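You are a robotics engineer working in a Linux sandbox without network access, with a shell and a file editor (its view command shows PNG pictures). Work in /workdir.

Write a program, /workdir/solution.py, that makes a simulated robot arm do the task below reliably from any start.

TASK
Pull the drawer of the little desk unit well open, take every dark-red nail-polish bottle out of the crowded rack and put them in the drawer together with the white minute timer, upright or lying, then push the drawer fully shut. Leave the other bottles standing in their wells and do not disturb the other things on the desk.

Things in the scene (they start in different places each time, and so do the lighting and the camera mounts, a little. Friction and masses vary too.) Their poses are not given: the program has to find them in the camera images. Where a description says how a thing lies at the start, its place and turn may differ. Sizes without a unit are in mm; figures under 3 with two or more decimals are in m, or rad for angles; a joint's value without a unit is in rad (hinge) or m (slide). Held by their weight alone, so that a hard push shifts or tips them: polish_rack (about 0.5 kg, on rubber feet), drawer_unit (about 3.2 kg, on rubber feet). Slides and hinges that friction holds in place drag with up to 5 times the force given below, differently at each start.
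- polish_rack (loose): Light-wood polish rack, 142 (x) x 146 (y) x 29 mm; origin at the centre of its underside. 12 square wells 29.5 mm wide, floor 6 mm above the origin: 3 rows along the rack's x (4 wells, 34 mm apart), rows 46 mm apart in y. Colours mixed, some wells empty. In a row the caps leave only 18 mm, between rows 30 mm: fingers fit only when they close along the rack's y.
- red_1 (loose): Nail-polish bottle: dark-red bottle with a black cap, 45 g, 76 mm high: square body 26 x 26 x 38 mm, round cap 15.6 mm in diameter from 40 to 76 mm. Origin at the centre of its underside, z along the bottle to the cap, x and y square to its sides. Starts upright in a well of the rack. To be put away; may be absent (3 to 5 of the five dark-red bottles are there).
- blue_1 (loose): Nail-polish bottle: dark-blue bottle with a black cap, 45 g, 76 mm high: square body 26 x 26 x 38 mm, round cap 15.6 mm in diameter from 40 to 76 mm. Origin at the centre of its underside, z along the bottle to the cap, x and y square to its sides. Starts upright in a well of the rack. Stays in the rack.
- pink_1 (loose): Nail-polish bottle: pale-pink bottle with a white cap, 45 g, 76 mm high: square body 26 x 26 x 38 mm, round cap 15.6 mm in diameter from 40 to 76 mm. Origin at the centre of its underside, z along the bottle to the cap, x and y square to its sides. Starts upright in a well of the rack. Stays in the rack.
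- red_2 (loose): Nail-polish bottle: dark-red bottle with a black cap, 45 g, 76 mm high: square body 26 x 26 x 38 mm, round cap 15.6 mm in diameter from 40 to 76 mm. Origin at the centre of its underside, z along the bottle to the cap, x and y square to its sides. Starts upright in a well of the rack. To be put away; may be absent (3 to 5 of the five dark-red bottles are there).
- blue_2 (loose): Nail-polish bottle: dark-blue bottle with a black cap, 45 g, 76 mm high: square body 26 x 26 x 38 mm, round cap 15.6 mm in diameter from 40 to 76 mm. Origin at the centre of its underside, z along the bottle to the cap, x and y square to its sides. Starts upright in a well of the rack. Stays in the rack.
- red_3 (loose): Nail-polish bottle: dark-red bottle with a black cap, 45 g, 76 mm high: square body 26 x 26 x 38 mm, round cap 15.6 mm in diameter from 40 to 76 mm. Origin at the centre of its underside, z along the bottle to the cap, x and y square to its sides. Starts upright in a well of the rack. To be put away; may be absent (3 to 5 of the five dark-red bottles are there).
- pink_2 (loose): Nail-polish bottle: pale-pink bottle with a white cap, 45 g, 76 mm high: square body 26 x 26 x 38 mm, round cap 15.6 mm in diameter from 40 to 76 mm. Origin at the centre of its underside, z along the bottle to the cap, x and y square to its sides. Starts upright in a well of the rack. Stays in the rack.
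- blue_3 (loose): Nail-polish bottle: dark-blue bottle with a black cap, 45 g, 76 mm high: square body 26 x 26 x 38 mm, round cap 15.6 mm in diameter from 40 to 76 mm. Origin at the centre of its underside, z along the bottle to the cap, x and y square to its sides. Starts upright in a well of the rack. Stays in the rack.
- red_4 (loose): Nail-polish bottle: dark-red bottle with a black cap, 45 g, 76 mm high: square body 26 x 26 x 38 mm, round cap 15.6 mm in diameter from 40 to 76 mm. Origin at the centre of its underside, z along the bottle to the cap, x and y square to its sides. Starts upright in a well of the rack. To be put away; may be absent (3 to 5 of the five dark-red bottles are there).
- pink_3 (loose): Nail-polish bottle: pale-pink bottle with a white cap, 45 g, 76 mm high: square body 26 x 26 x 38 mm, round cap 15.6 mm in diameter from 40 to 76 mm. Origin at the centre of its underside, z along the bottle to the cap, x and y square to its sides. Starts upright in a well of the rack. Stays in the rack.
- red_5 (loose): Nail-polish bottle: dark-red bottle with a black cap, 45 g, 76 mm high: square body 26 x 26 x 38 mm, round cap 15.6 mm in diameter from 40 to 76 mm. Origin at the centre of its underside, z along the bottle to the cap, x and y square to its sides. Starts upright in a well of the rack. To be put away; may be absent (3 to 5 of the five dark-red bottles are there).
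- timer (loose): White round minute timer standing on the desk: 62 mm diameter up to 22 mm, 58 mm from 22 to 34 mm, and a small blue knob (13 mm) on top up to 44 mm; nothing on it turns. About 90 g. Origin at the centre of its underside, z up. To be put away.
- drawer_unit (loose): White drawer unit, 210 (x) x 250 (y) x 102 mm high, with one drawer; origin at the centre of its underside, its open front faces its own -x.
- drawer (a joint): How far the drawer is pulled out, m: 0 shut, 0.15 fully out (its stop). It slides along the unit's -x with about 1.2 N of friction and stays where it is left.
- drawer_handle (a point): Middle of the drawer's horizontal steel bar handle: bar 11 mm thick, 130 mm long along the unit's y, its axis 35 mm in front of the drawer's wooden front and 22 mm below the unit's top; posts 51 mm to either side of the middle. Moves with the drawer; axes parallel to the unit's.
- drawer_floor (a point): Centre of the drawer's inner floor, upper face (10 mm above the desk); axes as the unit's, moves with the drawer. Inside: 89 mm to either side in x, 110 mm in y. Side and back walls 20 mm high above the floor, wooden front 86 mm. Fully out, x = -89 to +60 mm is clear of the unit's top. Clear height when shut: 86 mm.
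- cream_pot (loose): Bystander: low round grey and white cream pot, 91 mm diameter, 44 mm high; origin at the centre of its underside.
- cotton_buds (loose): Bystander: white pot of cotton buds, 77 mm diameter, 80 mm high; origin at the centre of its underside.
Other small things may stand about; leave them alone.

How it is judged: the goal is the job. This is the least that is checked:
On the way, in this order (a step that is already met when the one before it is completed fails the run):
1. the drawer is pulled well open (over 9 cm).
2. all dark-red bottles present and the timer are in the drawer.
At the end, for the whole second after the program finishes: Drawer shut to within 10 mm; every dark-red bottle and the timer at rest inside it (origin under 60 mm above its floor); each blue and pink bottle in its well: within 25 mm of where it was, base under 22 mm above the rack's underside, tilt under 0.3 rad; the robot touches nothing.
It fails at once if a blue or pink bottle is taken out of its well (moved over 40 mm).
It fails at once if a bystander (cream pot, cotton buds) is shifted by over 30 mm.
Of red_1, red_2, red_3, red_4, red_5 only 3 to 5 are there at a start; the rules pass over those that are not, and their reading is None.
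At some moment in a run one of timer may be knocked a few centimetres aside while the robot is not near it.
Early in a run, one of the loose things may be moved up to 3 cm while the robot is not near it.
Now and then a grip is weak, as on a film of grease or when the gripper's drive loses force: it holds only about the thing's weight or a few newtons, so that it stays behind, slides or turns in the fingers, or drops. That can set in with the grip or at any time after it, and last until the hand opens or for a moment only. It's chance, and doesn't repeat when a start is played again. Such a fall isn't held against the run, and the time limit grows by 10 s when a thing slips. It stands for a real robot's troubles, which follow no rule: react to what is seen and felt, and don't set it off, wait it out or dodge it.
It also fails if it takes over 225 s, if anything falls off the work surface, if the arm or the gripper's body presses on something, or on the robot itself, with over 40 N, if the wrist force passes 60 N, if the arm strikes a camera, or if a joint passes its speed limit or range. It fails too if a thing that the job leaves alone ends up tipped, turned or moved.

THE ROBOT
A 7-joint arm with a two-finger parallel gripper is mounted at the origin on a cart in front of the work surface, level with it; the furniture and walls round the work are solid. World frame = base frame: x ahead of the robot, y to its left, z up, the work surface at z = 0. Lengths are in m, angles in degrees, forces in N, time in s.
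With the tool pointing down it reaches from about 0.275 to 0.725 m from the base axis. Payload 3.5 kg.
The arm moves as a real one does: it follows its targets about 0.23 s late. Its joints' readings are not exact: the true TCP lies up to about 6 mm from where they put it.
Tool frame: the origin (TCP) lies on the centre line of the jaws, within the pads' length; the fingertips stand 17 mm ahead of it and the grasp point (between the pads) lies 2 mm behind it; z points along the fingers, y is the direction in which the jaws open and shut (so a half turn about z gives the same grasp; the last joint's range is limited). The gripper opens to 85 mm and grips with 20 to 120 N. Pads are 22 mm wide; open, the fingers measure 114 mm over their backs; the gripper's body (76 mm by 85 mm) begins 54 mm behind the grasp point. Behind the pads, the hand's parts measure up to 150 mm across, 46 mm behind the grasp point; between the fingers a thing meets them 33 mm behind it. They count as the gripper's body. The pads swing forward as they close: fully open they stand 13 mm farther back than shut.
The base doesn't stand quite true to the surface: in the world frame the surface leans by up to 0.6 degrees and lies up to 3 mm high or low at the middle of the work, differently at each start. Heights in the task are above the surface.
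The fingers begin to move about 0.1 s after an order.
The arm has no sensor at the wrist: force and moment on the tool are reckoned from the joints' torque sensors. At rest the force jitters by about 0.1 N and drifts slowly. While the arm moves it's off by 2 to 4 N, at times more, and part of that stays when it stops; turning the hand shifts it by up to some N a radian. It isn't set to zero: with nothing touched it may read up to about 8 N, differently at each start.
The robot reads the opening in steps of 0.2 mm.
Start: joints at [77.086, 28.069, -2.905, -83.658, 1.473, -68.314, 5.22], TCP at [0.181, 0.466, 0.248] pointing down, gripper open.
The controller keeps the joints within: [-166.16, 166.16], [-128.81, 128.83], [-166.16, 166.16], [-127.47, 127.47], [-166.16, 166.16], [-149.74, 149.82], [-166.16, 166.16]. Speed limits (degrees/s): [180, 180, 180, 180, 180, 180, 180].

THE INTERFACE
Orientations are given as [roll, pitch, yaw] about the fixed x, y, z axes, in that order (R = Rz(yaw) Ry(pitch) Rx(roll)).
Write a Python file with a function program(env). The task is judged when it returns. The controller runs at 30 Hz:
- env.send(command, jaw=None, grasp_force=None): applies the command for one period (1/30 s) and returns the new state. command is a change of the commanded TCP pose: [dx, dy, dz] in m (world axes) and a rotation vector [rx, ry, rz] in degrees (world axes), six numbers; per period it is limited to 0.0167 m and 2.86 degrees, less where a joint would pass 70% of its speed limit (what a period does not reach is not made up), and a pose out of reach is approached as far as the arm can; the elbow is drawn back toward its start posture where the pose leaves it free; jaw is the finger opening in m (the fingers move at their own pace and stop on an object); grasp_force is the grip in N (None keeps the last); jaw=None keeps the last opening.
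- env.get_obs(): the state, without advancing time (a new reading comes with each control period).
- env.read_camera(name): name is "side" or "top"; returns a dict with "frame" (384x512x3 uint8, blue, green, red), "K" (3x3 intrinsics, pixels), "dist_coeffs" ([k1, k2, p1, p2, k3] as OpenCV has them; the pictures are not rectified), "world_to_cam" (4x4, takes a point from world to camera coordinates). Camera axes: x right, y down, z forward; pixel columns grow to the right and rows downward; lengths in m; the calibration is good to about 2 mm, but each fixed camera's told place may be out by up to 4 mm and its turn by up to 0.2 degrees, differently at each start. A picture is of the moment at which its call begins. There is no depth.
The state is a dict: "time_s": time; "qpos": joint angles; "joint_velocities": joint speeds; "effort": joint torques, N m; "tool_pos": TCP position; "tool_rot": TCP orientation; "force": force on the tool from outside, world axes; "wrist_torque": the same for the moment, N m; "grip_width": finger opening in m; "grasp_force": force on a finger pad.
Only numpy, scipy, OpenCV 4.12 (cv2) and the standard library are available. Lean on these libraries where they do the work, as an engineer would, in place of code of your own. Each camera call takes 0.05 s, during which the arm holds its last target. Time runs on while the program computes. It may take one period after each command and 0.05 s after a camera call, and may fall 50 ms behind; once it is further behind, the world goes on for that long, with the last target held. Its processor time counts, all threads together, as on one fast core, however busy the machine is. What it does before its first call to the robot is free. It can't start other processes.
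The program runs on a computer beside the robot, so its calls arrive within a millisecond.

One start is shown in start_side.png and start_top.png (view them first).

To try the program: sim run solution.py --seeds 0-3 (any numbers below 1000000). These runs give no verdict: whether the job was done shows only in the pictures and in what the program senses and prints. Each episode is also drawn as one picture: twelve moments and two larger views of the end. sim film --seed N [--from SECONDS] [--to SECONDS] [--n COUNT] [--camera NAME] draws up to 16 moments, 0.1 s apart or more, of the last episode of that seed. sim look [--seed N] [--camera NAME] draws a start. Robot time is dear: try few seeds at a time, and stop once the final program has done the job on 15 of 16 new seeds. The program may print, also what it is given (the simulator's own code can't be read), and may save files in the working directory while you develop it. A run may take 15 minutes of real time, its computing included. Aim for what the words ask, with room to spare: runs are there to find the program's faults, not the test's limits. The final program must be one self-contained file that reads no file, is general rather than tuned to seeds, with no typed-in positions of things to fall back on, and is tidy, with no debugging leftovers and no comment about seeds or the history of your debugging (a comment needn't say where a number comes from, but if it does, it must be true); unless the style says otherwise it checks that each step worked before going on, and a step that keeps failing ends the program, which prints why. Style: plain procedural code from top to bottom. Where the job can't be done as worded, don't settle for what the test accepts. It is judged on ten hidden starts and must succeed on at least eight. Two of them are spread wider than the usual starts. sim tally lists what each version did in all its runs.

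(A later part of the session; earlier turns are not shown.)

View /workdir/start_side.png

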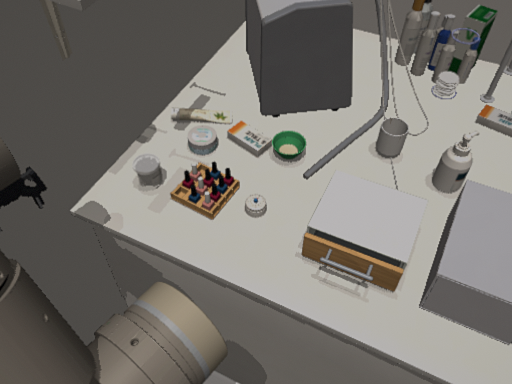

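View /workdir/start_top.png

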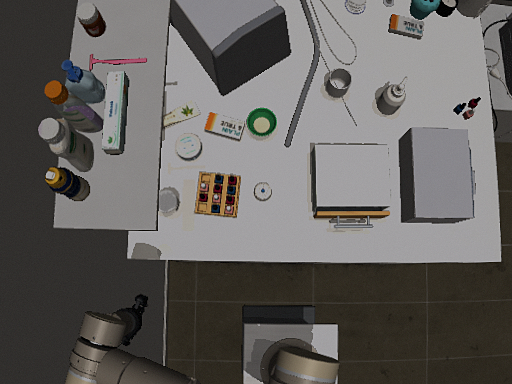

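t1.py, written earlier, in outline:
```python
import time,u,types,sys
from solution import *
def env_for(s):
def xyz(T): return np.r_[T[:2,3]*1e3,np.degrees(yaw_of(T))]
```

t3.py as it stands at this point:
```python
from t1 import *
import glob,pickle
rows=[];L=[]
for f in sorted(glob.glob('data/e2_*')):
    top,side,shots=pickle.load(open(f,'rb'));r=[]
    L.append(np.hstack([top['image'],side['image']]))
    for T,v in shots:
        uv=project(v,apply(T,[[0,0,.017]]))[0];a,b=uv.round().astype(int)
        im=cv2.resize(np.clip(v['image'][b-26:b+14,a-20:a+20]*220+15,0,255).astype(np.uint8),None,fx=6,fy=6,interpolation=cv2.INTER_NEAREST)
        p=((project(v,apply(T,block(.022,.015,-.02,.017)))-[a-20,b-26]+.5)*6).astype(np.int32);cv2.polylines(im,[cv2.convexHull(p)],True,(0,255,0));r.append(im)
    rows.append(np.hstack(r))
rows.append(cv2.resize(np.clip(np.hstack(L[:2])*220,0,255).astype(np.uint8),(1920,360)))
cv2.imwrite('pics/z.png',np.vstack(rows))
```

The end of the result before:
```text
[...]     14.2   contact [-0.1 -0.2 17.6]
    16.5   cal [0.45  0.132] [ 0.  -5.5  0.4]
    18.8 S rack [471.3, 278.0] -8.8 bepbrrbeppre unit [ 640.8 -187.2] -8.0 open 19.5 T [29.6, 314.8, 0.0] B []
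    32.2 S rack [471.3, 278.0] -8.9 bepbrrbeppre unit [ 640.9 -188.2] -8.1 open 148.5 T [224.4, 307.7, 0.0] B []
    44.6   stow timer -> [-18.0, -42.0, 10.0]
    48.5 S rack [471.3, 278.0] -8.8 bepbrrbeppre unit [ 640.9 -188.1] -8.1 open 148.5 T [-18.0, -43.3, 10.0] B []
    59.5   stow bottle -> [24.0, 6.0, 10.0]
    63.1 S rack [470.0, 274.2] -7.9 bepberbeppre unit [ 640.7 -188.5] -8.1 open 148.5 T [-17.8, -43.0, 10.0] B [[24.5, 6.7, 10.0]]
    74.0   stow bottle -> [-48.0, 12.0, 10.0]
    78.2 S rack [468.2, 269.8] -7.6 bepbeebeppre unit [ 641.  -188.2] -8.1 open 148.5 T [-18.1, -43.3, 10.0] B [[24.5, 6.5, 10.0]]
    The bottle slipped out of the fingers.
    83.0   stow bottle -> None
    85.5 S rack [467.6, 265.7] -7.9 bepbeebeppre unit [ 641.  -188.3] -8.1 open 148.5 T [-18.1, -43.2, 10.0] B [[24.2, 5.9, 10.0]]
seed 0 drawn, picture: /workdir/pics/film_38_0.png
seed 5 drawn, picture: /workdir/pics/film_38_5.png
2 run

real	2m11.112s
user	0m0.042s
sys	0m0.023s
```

```bash
cd /workdir; cat > lg.py <<'E'
import pickle,sys,numpy as np
L=np.array(pickle.load(open(f'data/run{sys.argv[1]}.pkl','rb'))['log']);a,b,k=map(float,sys.argv[2:5])
for r in L[(L[:,0]>a)&(L[:,0]<b)][::int(k)]: print('%.2f p %6.1f %6.1f %6.1f  F %5.1f %5.1f %5.1f  w %.1f gf %.1f jaw %.0f'%(r[0],*r[1:4]*1e3,*r[4:7],r[7]*1e3,r[8],r[9]*1e3))
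E
python3 lg.py 0 35 43.5 8; echo; python3 lg.py 0 49.5 54 4; echo;python3 lg.py 0 73 77 4; echo; python3 lg.py 5 80.5 83.5 4;echo; python3 lg.py 5 88 94 5; sim film --seed 0 --from 38 --to 76.8 --n 16
```

View /workdir/pics/film_38_0.png

View /workdir/pics/film_38_5.png

```text
35.02 p  675.8  178.3   38.9  F   9.2  -2.1  -5.6  w 85.0 gf 0.0 jaw 85
35.28 p  675.7  178.3   32.1  F   8.3  -2.6  -5.8  w 85.0 gf 0.0 jaw 85
35.55 p  675.7  178.3   25.4  F   8.3  -3.5  -5.4  w 85.0 gf 0.0 jaw 85
35.82 p  675.6  178.3   21.2  F   7.6  -3.3  -5.1  w 85.0 gf 0.0 jaw 0
36.08 p  675.4  178.3   20.0  F   6.1  -3.5  -3.8  w 60.6 gf 44.7 jaw 0
36.35 p  675.1  178.2   19.9  F   9.1  -2.5  -6.1  w 61.1 gf 25.6 jaw 0
36.62 p  675.6  178.3   20.7  F   8.7  -2.1  -6.3  w 61.3 gf 21.1 jaw 0
36.88 p  673.7  177.9   36.1  F   9.1  -1.4  -8.4  w 61.3 gf 21.1 jaw 0
37.15 p  676.5  178.3   90.8  F   8.4  -2.7  -6.2  w 61.3 gf 21.1 jaw 0
37.42 p  674.8  177.8  114.6  F  10.3  -3.6  -7.1  w 61.3 gf 21.1 jaw 0
37.68 p  651.5  170.4  116.0  F   8.5  -2.7  -6.4  w 61.3 gf 21.1 jaw 0
37.95 p  604.5  157.4  117.4  F   9.8  -0.5  -8.0  w 61.3 gf 21.1 jaw 0
38.22 p  544.3  139.8  118.4  F  10.5  -3.0  -6.6  w 61.3 gf 21.1 jaw 0
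38.48 p  487.9  123.1  119.1  F   8.9  -1.4  -7.4  w 61.3 gf 21.1 jaw 0
38.75 p  451.0  112.1  119.5  F  10.1  -2.0  -7.3  w 61.3 gf 21.1 jaw 0
39.02 p  440.4  105.9  117.7  F   9.1   0.3  -6.6  w 61.3 gf 21.1 jaw 0
39.28 p  441.2   73.0  117.1  F   8.9  -1.4  -7.3  w 61.3 gf 21.1 jaw 0
39.55 p  444.8   15.4  116.9  F   8.8   0.0  -7.3  w 61.3 gf 21.1 jaw 0
39.82 p  447.9  -48.1  117.7  F   9.0  -0.8  -6.6  w 61.3 gf 21.1 jaw 0
40.08 p  449.7  -91.2  117.2  F   7.7  -2.0  -8.3  w 61.3 gf 21.1 jaw 0
40.35 p  453.9 -102.3  107.4  F   9.5  -1.6  -4.5  w 61.3 gf 21.1 jaw 0
40.62 p  451.5 -102.4   65.0  F   9.6  -0.7  -7.4  w 61.3 gf 21.1 jaw 0
40.88 p  452.3 -102.4   56.8  F   7.1  -0.5  -5.5  w 61.3 gf 21.1 jaw 0
41.15 p  451.2 -103.9   54.8  F   8.6  -1.0  -5.9  w 61.3 gf 21.1 jaw 0
41.42 p  449.9 -104.0   50.2  F   9.4  -1.1  -6.3  w 61.3 gf 21.1 jaw 0
41.68 p  449.8 -103.9   46.0  F   8.2  -0.6  -6.7  w 61.3 gf 21.1 jaw 0
41.95 p  449.8 -103.9   41.7  F   8.9  -1.8  -6.3  w 61.3 gf 21.1 jaw 0
42.22 p  449.8 -103.9   37.4  F   9.3  -2.0  -7.1  w 61.3 gf 21.1 jaw 0
42.48 p  449.8 -103.9   33.2  F   9.1  -2.6  -6.3  w 61.3 gf 21.1 jaw 0
42.75 p  449.7 -103.9   29.0  F   9.4  -2.3  -6.4  w 61.3 gf 21.1 jaw 0
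43.02 p  449.4 -103.9   27.8  F   9.3  -1.8  -4.9  w 64.7 gf 0.0 jaw 75
43.28 p  448.9 -103.9   27.4  F   9.6  -1.6  -5.1  w 75.2 gf 0.0 jaw 75

49.51 p  511.6  158.1  100.4  F   8.6  -4.8  -5.7  w 32.0 gf 0.0 jaw 32
49.64 p  511.5  158.0   96.8  F   9.2  -5.5  -6.3  w 32.0 gf 0.0 jaw 32
49.77 p  511.5  157.9   93.4  F   9.1  -5.3  -5.3  w 32.0 gf 0.0 jaw 32
49.91 p  511.4  157.9   90.0  F   9.4  -6.5  -5.1  w 32.0 gf 0.0 jaw 32
50.04 p  511.4  157.9   86.7  F   9.5  -5.4  -5.1  w 32.0 gf 0.0 jaw 32
50.17 p  511.4  157.9   83.3  F   9.5  -5.6  -6.0  w 32.0 gf 0.0 jaw 32
50.31 p  511.4  157.9   80.0  F   9.3  -5.6  -5.5  w 32.0 gf 0.0 jaw 32
50.44 p  511.4  157.9   76.7  F   9.4  -4.9  -5.6  w 32.0 gf 0.0 jaw 32
50.58 p  511.2  157.9   74.0  F   9.1  -4.8  -6.4  w 32.0 gf 0.0 jaw 32
50.71 p  511.4  157.9   73.4  F   9.1  -5.1  -5.8  w 32.0 gf 0.0 jaw 0
50.84 p  511.6  158.2   73.0  F   9.1   0.4   0.4  w 18.8 gf 3.8 jaw 0
50.98 p  512.4  159.5   73.0  F  10.0   0.9  -1.5  w 14.3 gf 39.3 jaw 0
51.11 p  512.1  159.4   72.5  F  11.2  -0.9  -5.8  w 14.8 gf 20.5 jaw 0
51.24 p  511.1  158.3   71.8  F   9.7  -1.8  -5.5  w 16.3 gf 3.8 jaw 0
51.38 p  511.1  157.9   72.2  F   9.8  -1.6  -6.8  w 16.4 gf 3.7 jaw 0
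51.51 p  511.3  157.9   72.7  F   9.5  -1.7  -7.0  w 16.4 gf 3.4 jaw 0
51.64 p  509.8  157.4   77.5  F  10.7  -1.8  -8.4  w 16.4 gf 5.3 jaw 0
51.77 p  509.8  156.5   95.5  F   9.4  -5.8  -7.3  w 15.6 gf 1.6 jaw 0
51.91 p  511.8  157.1  115.7  F   7.5  -5.4  -7.1  w 1.5 gf 0.0 jaw 0
52.04 p  511.4  156.7  123.8  F   7.4  -6.1  -8.1  w 0.0 gf 0.0 jaw 0
52.17 p  509.1  151.5  125.9  F   8.5  -4.2  -8.1  w 0.0 gf 0.0 jaw 0
52.31 p  503.6  139.5  126.0  F   9.2  -3.9  -7.3  w 0.0 gf 0.0 jaw 0
52.44 p  496.9  120.9  126.5  F   9.6  -4.2  -6.7  w 0.0 gf 0.0 jaw 0
52.58 p  487.8   97.0  126.8  F  10.1  -4.1  -6.1  w 0.0 gf 0.0 jaw 0
52.71 p  477.1   69.3  126.9  F   9.0  -2.8  -6.8  w 0.0 gf 0.0 jaw 0
52.84 p  465.5   39.4  127.1  F   9.8  -2.5  -6.6  w 0.0 gf 0.0 jaw 0
52.98 p  453.7    9.3  127.2  F   9.7  -1.9  -5.6  w 0.0 gf 0.0 jaw 0
53.11 p  442.4  -19.1  127.2  F   8.2  -2.0  -4.7  w 0.0 gf 0.0 jaw 0
53.24 p  432.3  -44.2  127.2  F  10.6  -1.6  -7.1  w 0.0 gf 0.0 jaw 0
53.38 p  424.1  -64.2  127.2  F   7.9  -1.1  -6.9  w 0.0 gf 0.0 jaw 0
53.51 p  418.3  -78.1  127.1  F   9.5  -1.7  -5.5  w 0.0 gf 0.0 jaw 0
53.64 p  415.4  -84.8  127.3  F   8.6  -1.6  -7.8  w 0.0 gf 0.0 jaw 0
53.77 p  412.1  -86.4  133.5  F   7.0  -2.0  -7.4  w 0.0 gf 0.0 jaw 0
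53.91 p  414.4  -88.0  146.1  F   8.8  -3.0  -6.1  w 0.0 gf 0.0 jaw 0

73.03 p  541.0  141.4   75.1  F   9.1  -5.0  -6.2  w 32.0 gf 0.0 jaw 32
73.16 p  540.9  141.4   73.6  F   8.8  -4.8  -5.6  w 32.0 gf 0.0 jaw 32
73.29 p  541.1  141.4   73.2  F   8.9  -5.0  -5.5  w 28.4 gf 0.0 jaw 0
73.42 p  541.6  142.9   73.0  F   9.7  -3.3  -5.3  w 14.3 gf 38.9 jaw 0
73.56 p  541.7  142.8   72.9  F   8.6  -1.0   2.7  w 14.3 gf 39.5 jaw 0
73.69 p  541.8  142.8   72.9  F   8.1  -0.3   5.2  w 14.3 gf 39.8 jaw 0
73.83 p  541.8  142.8   72.9  F   8.3  -0.3   4.4  w 14.3 gf 39.8 jaw 0
73.96 p  541.8  142.8   72.9  F   8.2  -0.3   4.4  w 14.3 gf 39.8 jaw 0
74.09 p  541.3  142.7   73.2  F  10.1  -2.4  -7.9  w 14.3 gf 38.9 jaw 0
74.22 p  538.1  140.7   83.4  F   8.3  -3.1 -10.0  w 14.3 gf 38.9 jaw 0
74.36 p  540.5  140.1  106.1  F   8.4  -5.3  -7.4  w 14.3 gf 38.9 jaw 0
74.49 p  541.4  140.8  121.0  F   8.3  -4.6  -5.4  w 14.3 gf 38.9 jaw 0
74.62 p  534.7  138.8  125.1  F  10.7  -5.0  -6.2  w 14.3 gf 38.9 jaw 0
74.76 p  515.9  132.9  125.9  F   9.3  -3.0  -8.2  w 14.3 gf 38.9 jaw 0
74.89 p  490.2  124.3  127.2  F  10.1  -2.9  -8.3  w 14.3 gf 38.9 jaw 0
75.03 p  464.2  116.0  128.1  F   9.1  -2.2  -7.2  w 14.3 gf 38.9 jaw 0
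75.16 p  447.1  110.5  128.6  F   9.3  -2.1  -7.6  w 14.3 gf 38.9 jaw 0
75.29 p  441.0  106.7  128.4  F   9.0  -1.0  -6.9  w 14.3 gf 38.9 jaw 0
75.42 p  437.7   96.9  127.4  F   8.2  -0.3  -6.5  w 14.3 gf 38.9 jaw 0
75.56 p  434.8   77.9  127.1  F   9.0  -0.9  -6.3  w 14.3 gf 38.9 jaw 0
75.69 p  431.9   52.6  127.1  F   8.6  -1.6  -6.8  w 14.3 gf 38.9 jaw 0
75.83 p  428.5   22.7  127.0  F   8.5  -0.9  -6.7  w 14.3 gf 38.9 jaw 0
75.96 p  424.8   -8.5  126.9  F   7.9  -0.7  -6.9  w 14.3 gf 38.9 jaw 0
76.09 p  421.1  -37.6  126.8  F   8.3  -0.2  -6.6  w 14.3 gf 38.9 jaw 0
76.22 p  417.7  -61.5  127.1  F   8.8  -1.5  -6.8  w 14.3 gf 38.9 jaw 0
76.36 p  414.7  -77.6  127.1  F   8.8  -1.2  -6.8  w 14.3 gf 39.0 jaw 0
76.49 p  414.4  -84.3  125.6  F   7.9  -1.5  -6.1  w 14.3 gf 39.0 jaw 0
76.62 p  417.6  -86.4  117.6  F   6.8   1.9  19.4  w 14.3 gf 41.5 jaw 0
76.76 p  417.8  -87.3  108.8  F   5.0   3.3  47.4  w 14.3 gf 44.4 jaw 0

80.53 p  491.1  307.6   97.5  F   4.5  -5.5   1.9  w 32.0 gf 0.0 jaw 32
80.67 p  491.1  307.6   94.2  F   4.5  -7.1   0.3  w 32.0 gf 0.0 jaw 32
80.80 p  491.1  307.6   90.9  F   4.4  -6.9   0.4  w 32.0 gf 0.0 jaw 32
80.93 p  491.1  307.5   87.6  F   4.2  -7.3   0.5  w 32.0 gf 0.0 jaw 32
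81.07 p  491.1  307.5   84.3  F   4.2  -6.1   0.6  w 32.0 gf 0.0 jaw 32
81.20 p  491.1  307.5   81.0  F   4.0  -6.2   1.2  w 32.0 gf 0.0 jaw 32
81.33 p  491.1  307.5   77.6  F   3.7  -5.4   2.2  w 32.0 gf 0.0 jaw 32
81.47 p  491.1  307.5   74.3  F   3.7  -5.4   1.6  w 32.0 gf 0.0 jaw 32
81.60 p  491.0  307.5   71.1  F   2.9  -4.9   0.7  w 32.0 gf 0.0 jaw 32
81.73 p  491.0  307.5   69.5  F   3.6  -4.8   0.5  w 32.0 gf 0.0 jaw 32
81.87 p  491.2  307.6   69.3  F   3.7  -4.6   0.7  w 28.4 gf 0.0 jaw 0
82.00 p  491.4  308.8   69.3  F   4.3  -3.3   0.4  w 14.3 gf 38.9 jaw 0
82.13 p  491.4  308.9   69.1  F   3.6  -1.1   1.5  w 14.3 gf 39.3 jaw 0
82.27 p  491.3  308.5   68.8  F   4.2  -1.8   1.5  w 15.3 gf 10.3 jaw 0
82.40 p  491.2  307.9   68.6  F   4.8  -1.9   1.2  w 15.3 gf 9.3 jaw 0
82.53 p  491.2  307.7   68.4  F   4.9  -1.7   1.4  w 15.3 gf 9.3 jaw 0
82.67 p  490.2  306.9   68.9  F   5.4  -2.1  -1.7  w 15.3 gf 9.3 jaw 0
82.80 p  488.3  305.2   80.4  F   3.8  -3.7  -2.8  w 15.3 gf 6.6 jaw 0
82.93 p  490.1  305.0  107.0  F   4.3  -5.9  -1.8  w 10.1 gf 0.0 jaw 0
83.07 p  491.1  305.6  135.0  F   3.4  -5.1   0.1  w 0.0 gf 0.0 jaw 0
83.20 p  491.8  306.2  152.2  F   5.9  -5.3   0.2  w 0.0 gf 0.0 jaw 0
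83.33 p  490.6  306.5  156.0  F   4.3  -6.0  -1.1  w 0.0 gf 0.0 jaw 0
83.47 p  486.5  305.6  158.3  F   6.8  -6.7   0.4  w 0.0 gf 0.0 jaw 0

88.02 p  490.7  303.3   92.7  F   3.7  -6.2  -1.2  w 32.0 gf 0.0 jaw 32
88.18 p  490.7  303.3   88.6  F   4.3  -7.3  -1.2  w 32.0 gf 0.0 jaw 32
88.35 p  490.7  303.3   84.4  F   4.0  -7.2  -0.5  w 32.0 gf 0.0 jaw 32
88.52 p  490.7  303.3   80.3  F   4.1  -6.0  -0.4  w 32.0 gf 0.0 jaw 32
88.68 p  490.7  303.3   76.1  F   4.9  -5.2   0.0  w 32.0 gf 0.0 jaw 32
88.85 p  490.7  303.3   71.9  F   6.1  -5.4  -1.2  w 32.0 gf 0.0 jaw 32
89.02 p  490.6  303.2   69.6  F   5.7  -5.9  -0.5  w 32.0 gf 0.0 jaw 32
89.18 p  490.7  303.3   69.3  F   5.6  -5.5  -0.7  w 23.6 gf 0.0 jaw 0
89.35 p  491.0  304.7   69.3  F   4.7  -1.7   3.3  w 14.3 gf 39.5 jaw 0
89.52 p  491.0  304.7   69.3  F   4.3  -1.2   7.1  w 14.3 gf 39.9 jaw 0
89.68 p  491.1  304.7   69.2  F   3.7  -1.1  10.5  w 14.3 gf 40.3 jaw 0
89.85 p  491.1  304.7   69.2  F   3.2  -1.0  13.4  w 14.3 gf 40.6 jaw 0
90.02 p  489.0  302.8   71.9  F   8.1  -3.1  -4.2  w 14.3 gf 39.0 jaw 0
90.18 p  488.9  301.2   99.1  F   3.5  -3.9  -2.6  w 14.3 gf 38.9 jaw 0
90.35 p  490.5  301.8  134.4  F   4.8  -5.4  -1.1  w 14.3 gf 38.9 jaw 0
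90.52 p  490.9  302.2  153.4  F   4.3  -5.6  -1.4  w 14.3 gf 38.9 jaw 0
90.68 p  490.9  299.4  157.4  F   4.8  -5.2  -1.9  w 14.3 gf 38.9 jaw 0
90.85 p  488.9  289.1  158.1  F   5.1  -3.7  -2.2  w 14.3 gf 38.9 jaw 0
91.02 p  487.8  271.4  158.8  F   5.1  -4.3  -1.7  w 14.3 gf 38.9 jaw 0
91.18 p  485.9  248.0  159.0  F   3.8  -5.0  -1.9  w 14.3 gf 38.9 jaw 0
91.35 p  483.4  218.9  159.0  F   3.8  -3.8  -1.5  w 14.3 gf 38.9 jaw 0
91.52 p  480.5  185.2  159.1  F   5.7  -4.4  -1.3  w 14.3 gf 38.9 jaw 0
91.68 p  477.2  147.9  159.1  F   3.5  -6.2  -1.1  w 14.3 gf 38.9 jaw 0
91.85 p  473.6  108.2  159.1  F   5.2  -4.7  -2.2  w 14.3 gf 38.9 jaw 0
92.02 p  469.8   67.3  159.0  F   5.2  -5.6  -1.6  w 14.3 gf 38.9 jaw 0
92.18 p  466.0   26.8  158.9  F   4.5  -6.0  -2.8  w 14.3 gf 38.9 jaw 0
92.35 p  462.2  -12.2  158.8  F   5.0  -5.5  -0.8  w 14.3 gf 38.9 jaw 0
92.52 p  458.7  -48.4  158.7  F   4.5  -5.6  -1.5  w 14.3 gf 38.9 jaw 0
92.68 p  454.6  -80.6  158.9  F   4.1  -6.3  -1.8  w 14.3 gf 38.9 jaw 0
92.85 p  452.1 -108.2  159.0  F   4.3  -6.2  -0.8  w 14.3 gf 38.9 jaw 0
93.02 p  449.6 -129.9  158.8  F   3.8  -4.8  -2.2  w 14.3 gf 38.9 jaw 0
93.18 p  448.9 -143.0  157.5  F   3.7  -4.3  -1.7  w 14.3 gf 38.9 jaw 0
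93.35 p  448.3 -150.4  157.0  F   5.1  -5.4  -1.0  w 14.3 gf 38.9 jaw 0
93.52 p  451.1 -153.5  148.3  F   5.5  -5.8   1.7  w 14.3 gf 38.9 jaw 0
picture: /workdir/pics/part_0_0.png
```

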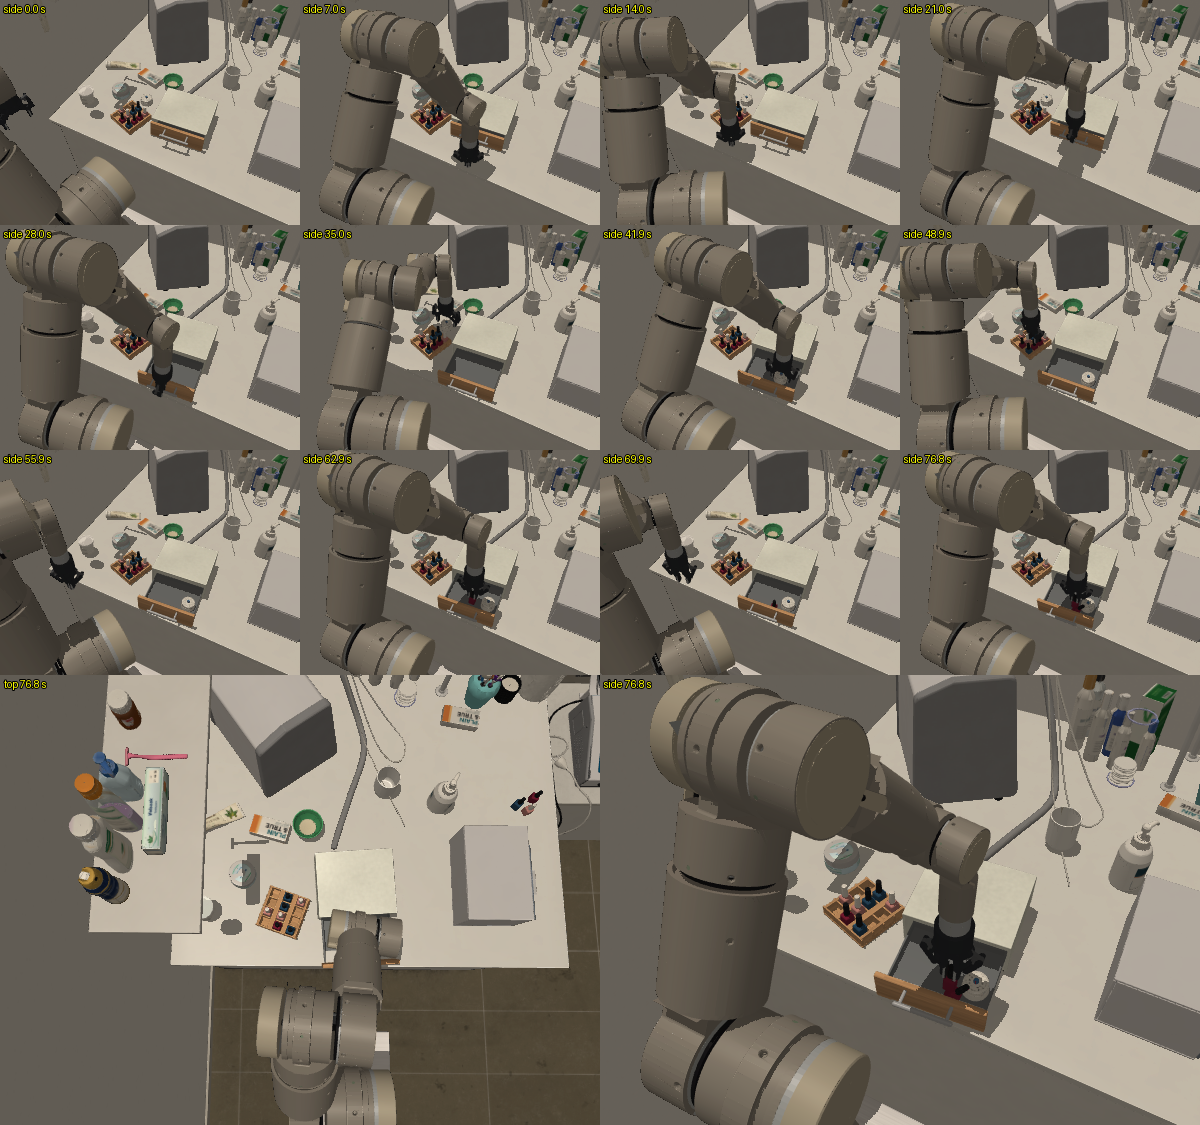

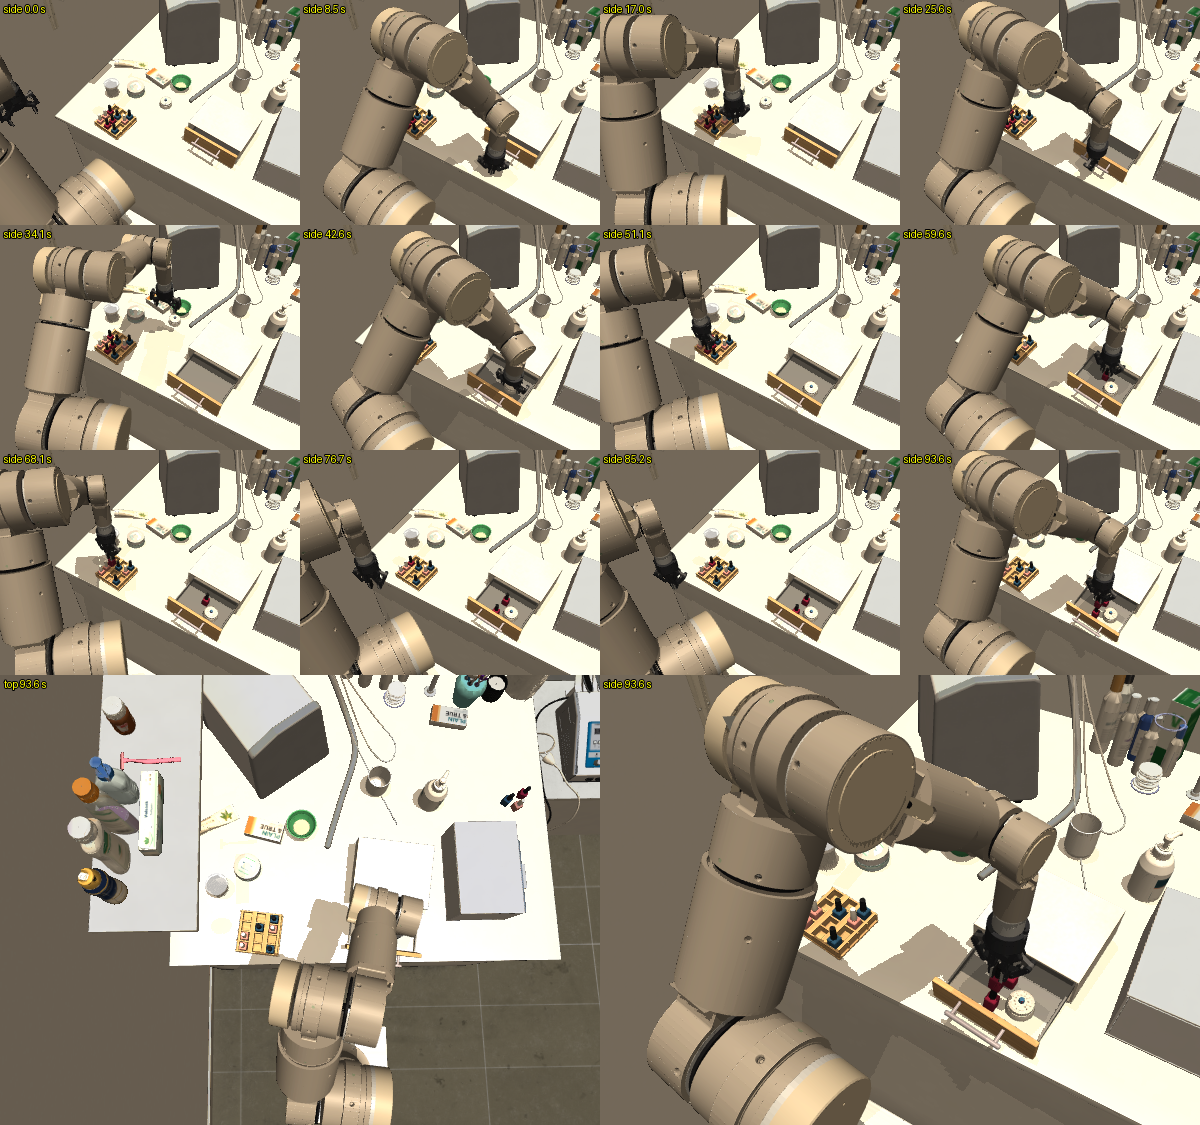

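```bash
cd /workdir; export OPENBLAS_NUM_THREADS=1; cat > rs.py <<'E'
from t1 import *
import pickle,solution
def replay(seed,i):
    before,shots,t=pickle.load(open(f'data/run{seed}.pkl','rb'))['surveys'][i];it=iter(shots)
    sc=dict(before);exp=list(sc['loose']);survey(types.SimpleNamespace(read_camera=lambda n:next(it)),sc);return sc,exp
def show(sc,centre,r=45,k=5):
    known = placed(sc["rack"], rack_model(sc["wells"])[1:]) + placed(sc["drawer"], front_model());o=[]
    for v in sc['views']:
        a,b=project(v,[centre])[0].astype(int);S=np.s_[b-r:b+r,a-r:a+r]
        im=cv2.resize((255*np.clip(v['image'][S]*.85+.03,0,1)**.7).astype(np.uint8),None,fx=k,fy=k,interpolation=cv2.INTER_NEAREST)
        e=bottle_evidence(v,known);ev=cv2.resize(((np.dstack([e[1],e[1],e[0]])[S]+1)*127).astype(np.uint8),None,fx=k,fy=k,interpolation=cv2.INTER_NEAREST)
        for so,_ in sum([placed(T,bottle_model()) for T in sc['loose']],[])+(placed(sc['timer'],timer_model()) if sc['timer'] is not None else []):
            cv2.polylines(im,[cv2.convexHull(((project(v,so)-[a-r,b-r]+.5)*k).astype(np.int32))],True,(0,255,0))
        o+=[im,ev]
    return np.hstack(o)
E
cat > t6.py <<'E'
from rs import *
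import glob
f0=solution.fit_bottle
def fb(v,e,s):
    r=f0(v,e,s);print('  fit',s[:3,3].round(3),round(r[0],2),r[1][:3,3].round(3),r[1][:3,2].round(2));return r
solution.fit_bottle=fb
rows=[]
for s in (0,5):
    sc,exp=replay(s,-1 if s==0 else -2);rows.append(show(sc,apply(sc['drawer'],[-.02,0,.04])))
r=[]
for f in sorted(glob.glob('data/e2_*')):
    top,side,shots=pickle.load(open(f,'rb'));T,v=shots[6];solution.take_view=lambda *a:v
    x=see_hand(None,T);print(x.round(4));m=placed(pose([*x,0])@T,shut_hand_model());r.append(over(v,m,(600,380)))
rows+=[np.hstack(r[:3]),np.hstack(r[3:])]
cv2.imwrite('pics/z.png',np.vstack(rows))
E
python3 t6.py; python3 lg.py 5 22.5 30 6
```

View /workdir/pics/z.png

```text
  fit [ 0.411 -0.081  0.01 ] -0.03 [ 0.413 -0.08   0.009] [-0.05 -0.    1.  ]
  fit [ 0.411 -0.082  0.014] -0.02 [ 0.414 -0.08   0.009] [-0.07 -0.01  1.  ]
  fit [ 0.519 -0.164  0.01 ] 0.23 [ 0.52  -0.164  0.013] [-0.06 -0.01  1.  ]
  fit [ 0.448 -0.149  0.01 ] -0.02 [ 0.449 -0.148  0.011] [-0.03 -0.    1.  ]
  fit [ 0.516 -0.164  0.004] 0.23 [ 0.52  -0.164  0.012] [-0.06 -0.02  1.  ]
  fit [ 0.444 -0.149  0.009] -0.03 [ 0.448 -0.148  0.009] [-0.03 -0.01  1.  ]
  fit [0.44  0.298 0.075] -0.22 [0.459 0.309 0.068] [ 0.61  0.24 -0.75]
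  fit [ 0.444 -0.149  0.009] -0.03 [ 0.448 -0.148  0.009] [-0.03 -0.01  1.  ]
  fit [0.44  0.298 0.075] -0.22 [0.459 0.309 0.068] [ 0.61  0.24 -0.75]
[0.0057 0.0067]
[0.0052 0.0022]
[0.0011 0.0051]
[-0.0007  0.0094]
[0.0001 0.0043]
[-0.001   0.0041]
22.51 p  487.3 -169.7   99.3  F   0.4  -4.9   0.6  w 26.1 gf 0.0 jaw 26
22.71 p  487.2 -169.7   94.3  F   0.4  -4.6  -0.2  w 26.1 gf 0.0 jaw 26
22.91 p  487.1 -169.7   89.2  F   0.5  -5.0   0.1  w 26.1 gf 0.0 jaw 26
23.11 p  487.0 -169.6   84.2  F   0.3  -4.9  -1.0  w 26.1 gf 0.0 jaw 26
23.31 p  486.9 -169.6   81.8  F   0.1  -5.2  -0.2  w 26.1 gf 0.0 jaw 26
23.51 p  485.0 -169.3   80.7  F   0.8  -5.5  -0.3  w 26.1 gf 0.0 jaw 26
23.71 p  478.4 -168.3   80.6  F   3.1  -6.7  -4.0  w 26.1 gf 1.4 jaw 26
23.91 p  470.8 -167.2   81.3  F   4.4  -6.7  -4.0  w 26.1 gf 1.4 jaw 26
24.11 p  462.9 -166.1   81.4  F   3.4  -6.5  -4.5  w 26.1 gf 1.5 jaw 26
24.31 p  455.0 -165.0   81.4  F   3.8  -6.1  -4.0  w 26.1 gf 1.4 jaw 26
24.51 p  447.0 -163.9   81.4  F   3.0  -4.8  -4.1  w 26.1 gf 1.4 jaw 26
24.71 p  439.1 -162.8   81.4  F   3.7  -4.7  -4.1  w 26.1 gf 1.4 jaw 26
24.91 p  431.2 -161.7   81.4  F   5.0  -4.8  -5.4  w 26.1 gf 1.4 jaw 26
25.11 p  423.3 -160.6   81.4  F   5.8  -5.1  -4.4  w 26.1 gf 1.4 jaw 26
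25.31 p  415.3 -159.5   81.4  F   4.0  -4.8  -4.5  w 26.1 gf 1.4 jaw 26
25.51 p  407.4 -158.4   81.4  F   4.3  -4.5  -3.9  w 26.1 gf 1.4 jaw 26
25.71 p  399.5 -157.3   81.4  F   4.4  -3.9  -3.3  w 26.1 gf 1.4 jaw 26
25.91 p  391.6 -156.2   81.3  F   3.9  -4.1  -4.0  w 26.1 gf 1.4 jaw 26
26.11 p  383.6 -155.1   81.3  F   4.8  -4.5  -4.2  w 26.1 gf 1.4 jaw 26
26.31 p  375.7 -154.0   81.3  F   4.1  -4.6  -4.5  w 26.1 gf 1.4 jaw 26
26.51 p  369.5 -153.1   81.4  F   4.5  -3.9  -3.5  w 26.1 gf 1.3 jaw 26
26.71 p  368.7 -153.0   81.4  F   4.8  -4.0  -3.6  w 26.1 gf 1.3 jaw 26
26.91 p  367.5 -152.8   81.3  F   4.3  -3.4  -2.2  w 26.1 gf 1.3 jaw 26
27.11 p  366.1 -152.6   81.2  F   5.1  -3.8  -0.0  w 26.1 gf 1.3 jaw 26
27.31 p  364.6 -152.4   81.3  F   4.2  -4.6  -1.3  w 26.1 gf 1.3 jaw 26
27.51 p  363.3 -152.2   81.3  F   4.0  -4.8  -1.1  w 26.1 gf 1.3 jaw 26
27.71 p  361.9 -152.0   81.3  F   3.9  -5.0  -1.4  w 26.1 gf 1.3 jaw 26
27.91 p  360.5 -151.8   81.3  F   3.7  -5.7  -1.8  w 26.1 gf 1.3 jaw 26
28.11 p  359.1 -151.6   81.3  F   3.9  -5.7  -1.7  w 26.1 gf 1.3 jaw 26
28.31 p  357.7 -151.4   81.3  F   4.0  -5.7  -2.6  w 26.1 gf 1.3 jaw 26
28.51 p  356.6 -151.2   81.3  F   3.6  -6.0  -1.8  w 26.1 gf 1.3 jaw 26
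28.71 p  356.3 -151.2   81.4  F   3.5  -6.0  -3.1  w 26.1 gf 1.3 jaw 26
28.91 p  360.6 -151.9   81.7  F  -0.7  -4.8  -0.9  w 26.1 gf 0.0 jaw 26
29.11 p  362.7 -152.2   81.3  F  -1.0  -5.0  -1.3  w 26.1 gf 0.0 jaw 26
29.31 p  361.9 -150.9   89.4  F   0.1  -4.2  -2.3  w 26.1 gf 0.0 jaw 26
29.51 p  363.8 -151.7  123.5  F  -0.1  -5.6  -1.4  w 26.1 gf 0.0 jaw 26
29.71 p  363.8 -150.3  143.2  F  -0.4  -6.4  -0.4  w 26.1 gf 0.0 jaw 26
29.91 p  359.0 -133.0  148.5  F   0.6  -7.7  -0.6  w 26.1 gf 0.0 jaw 26
```

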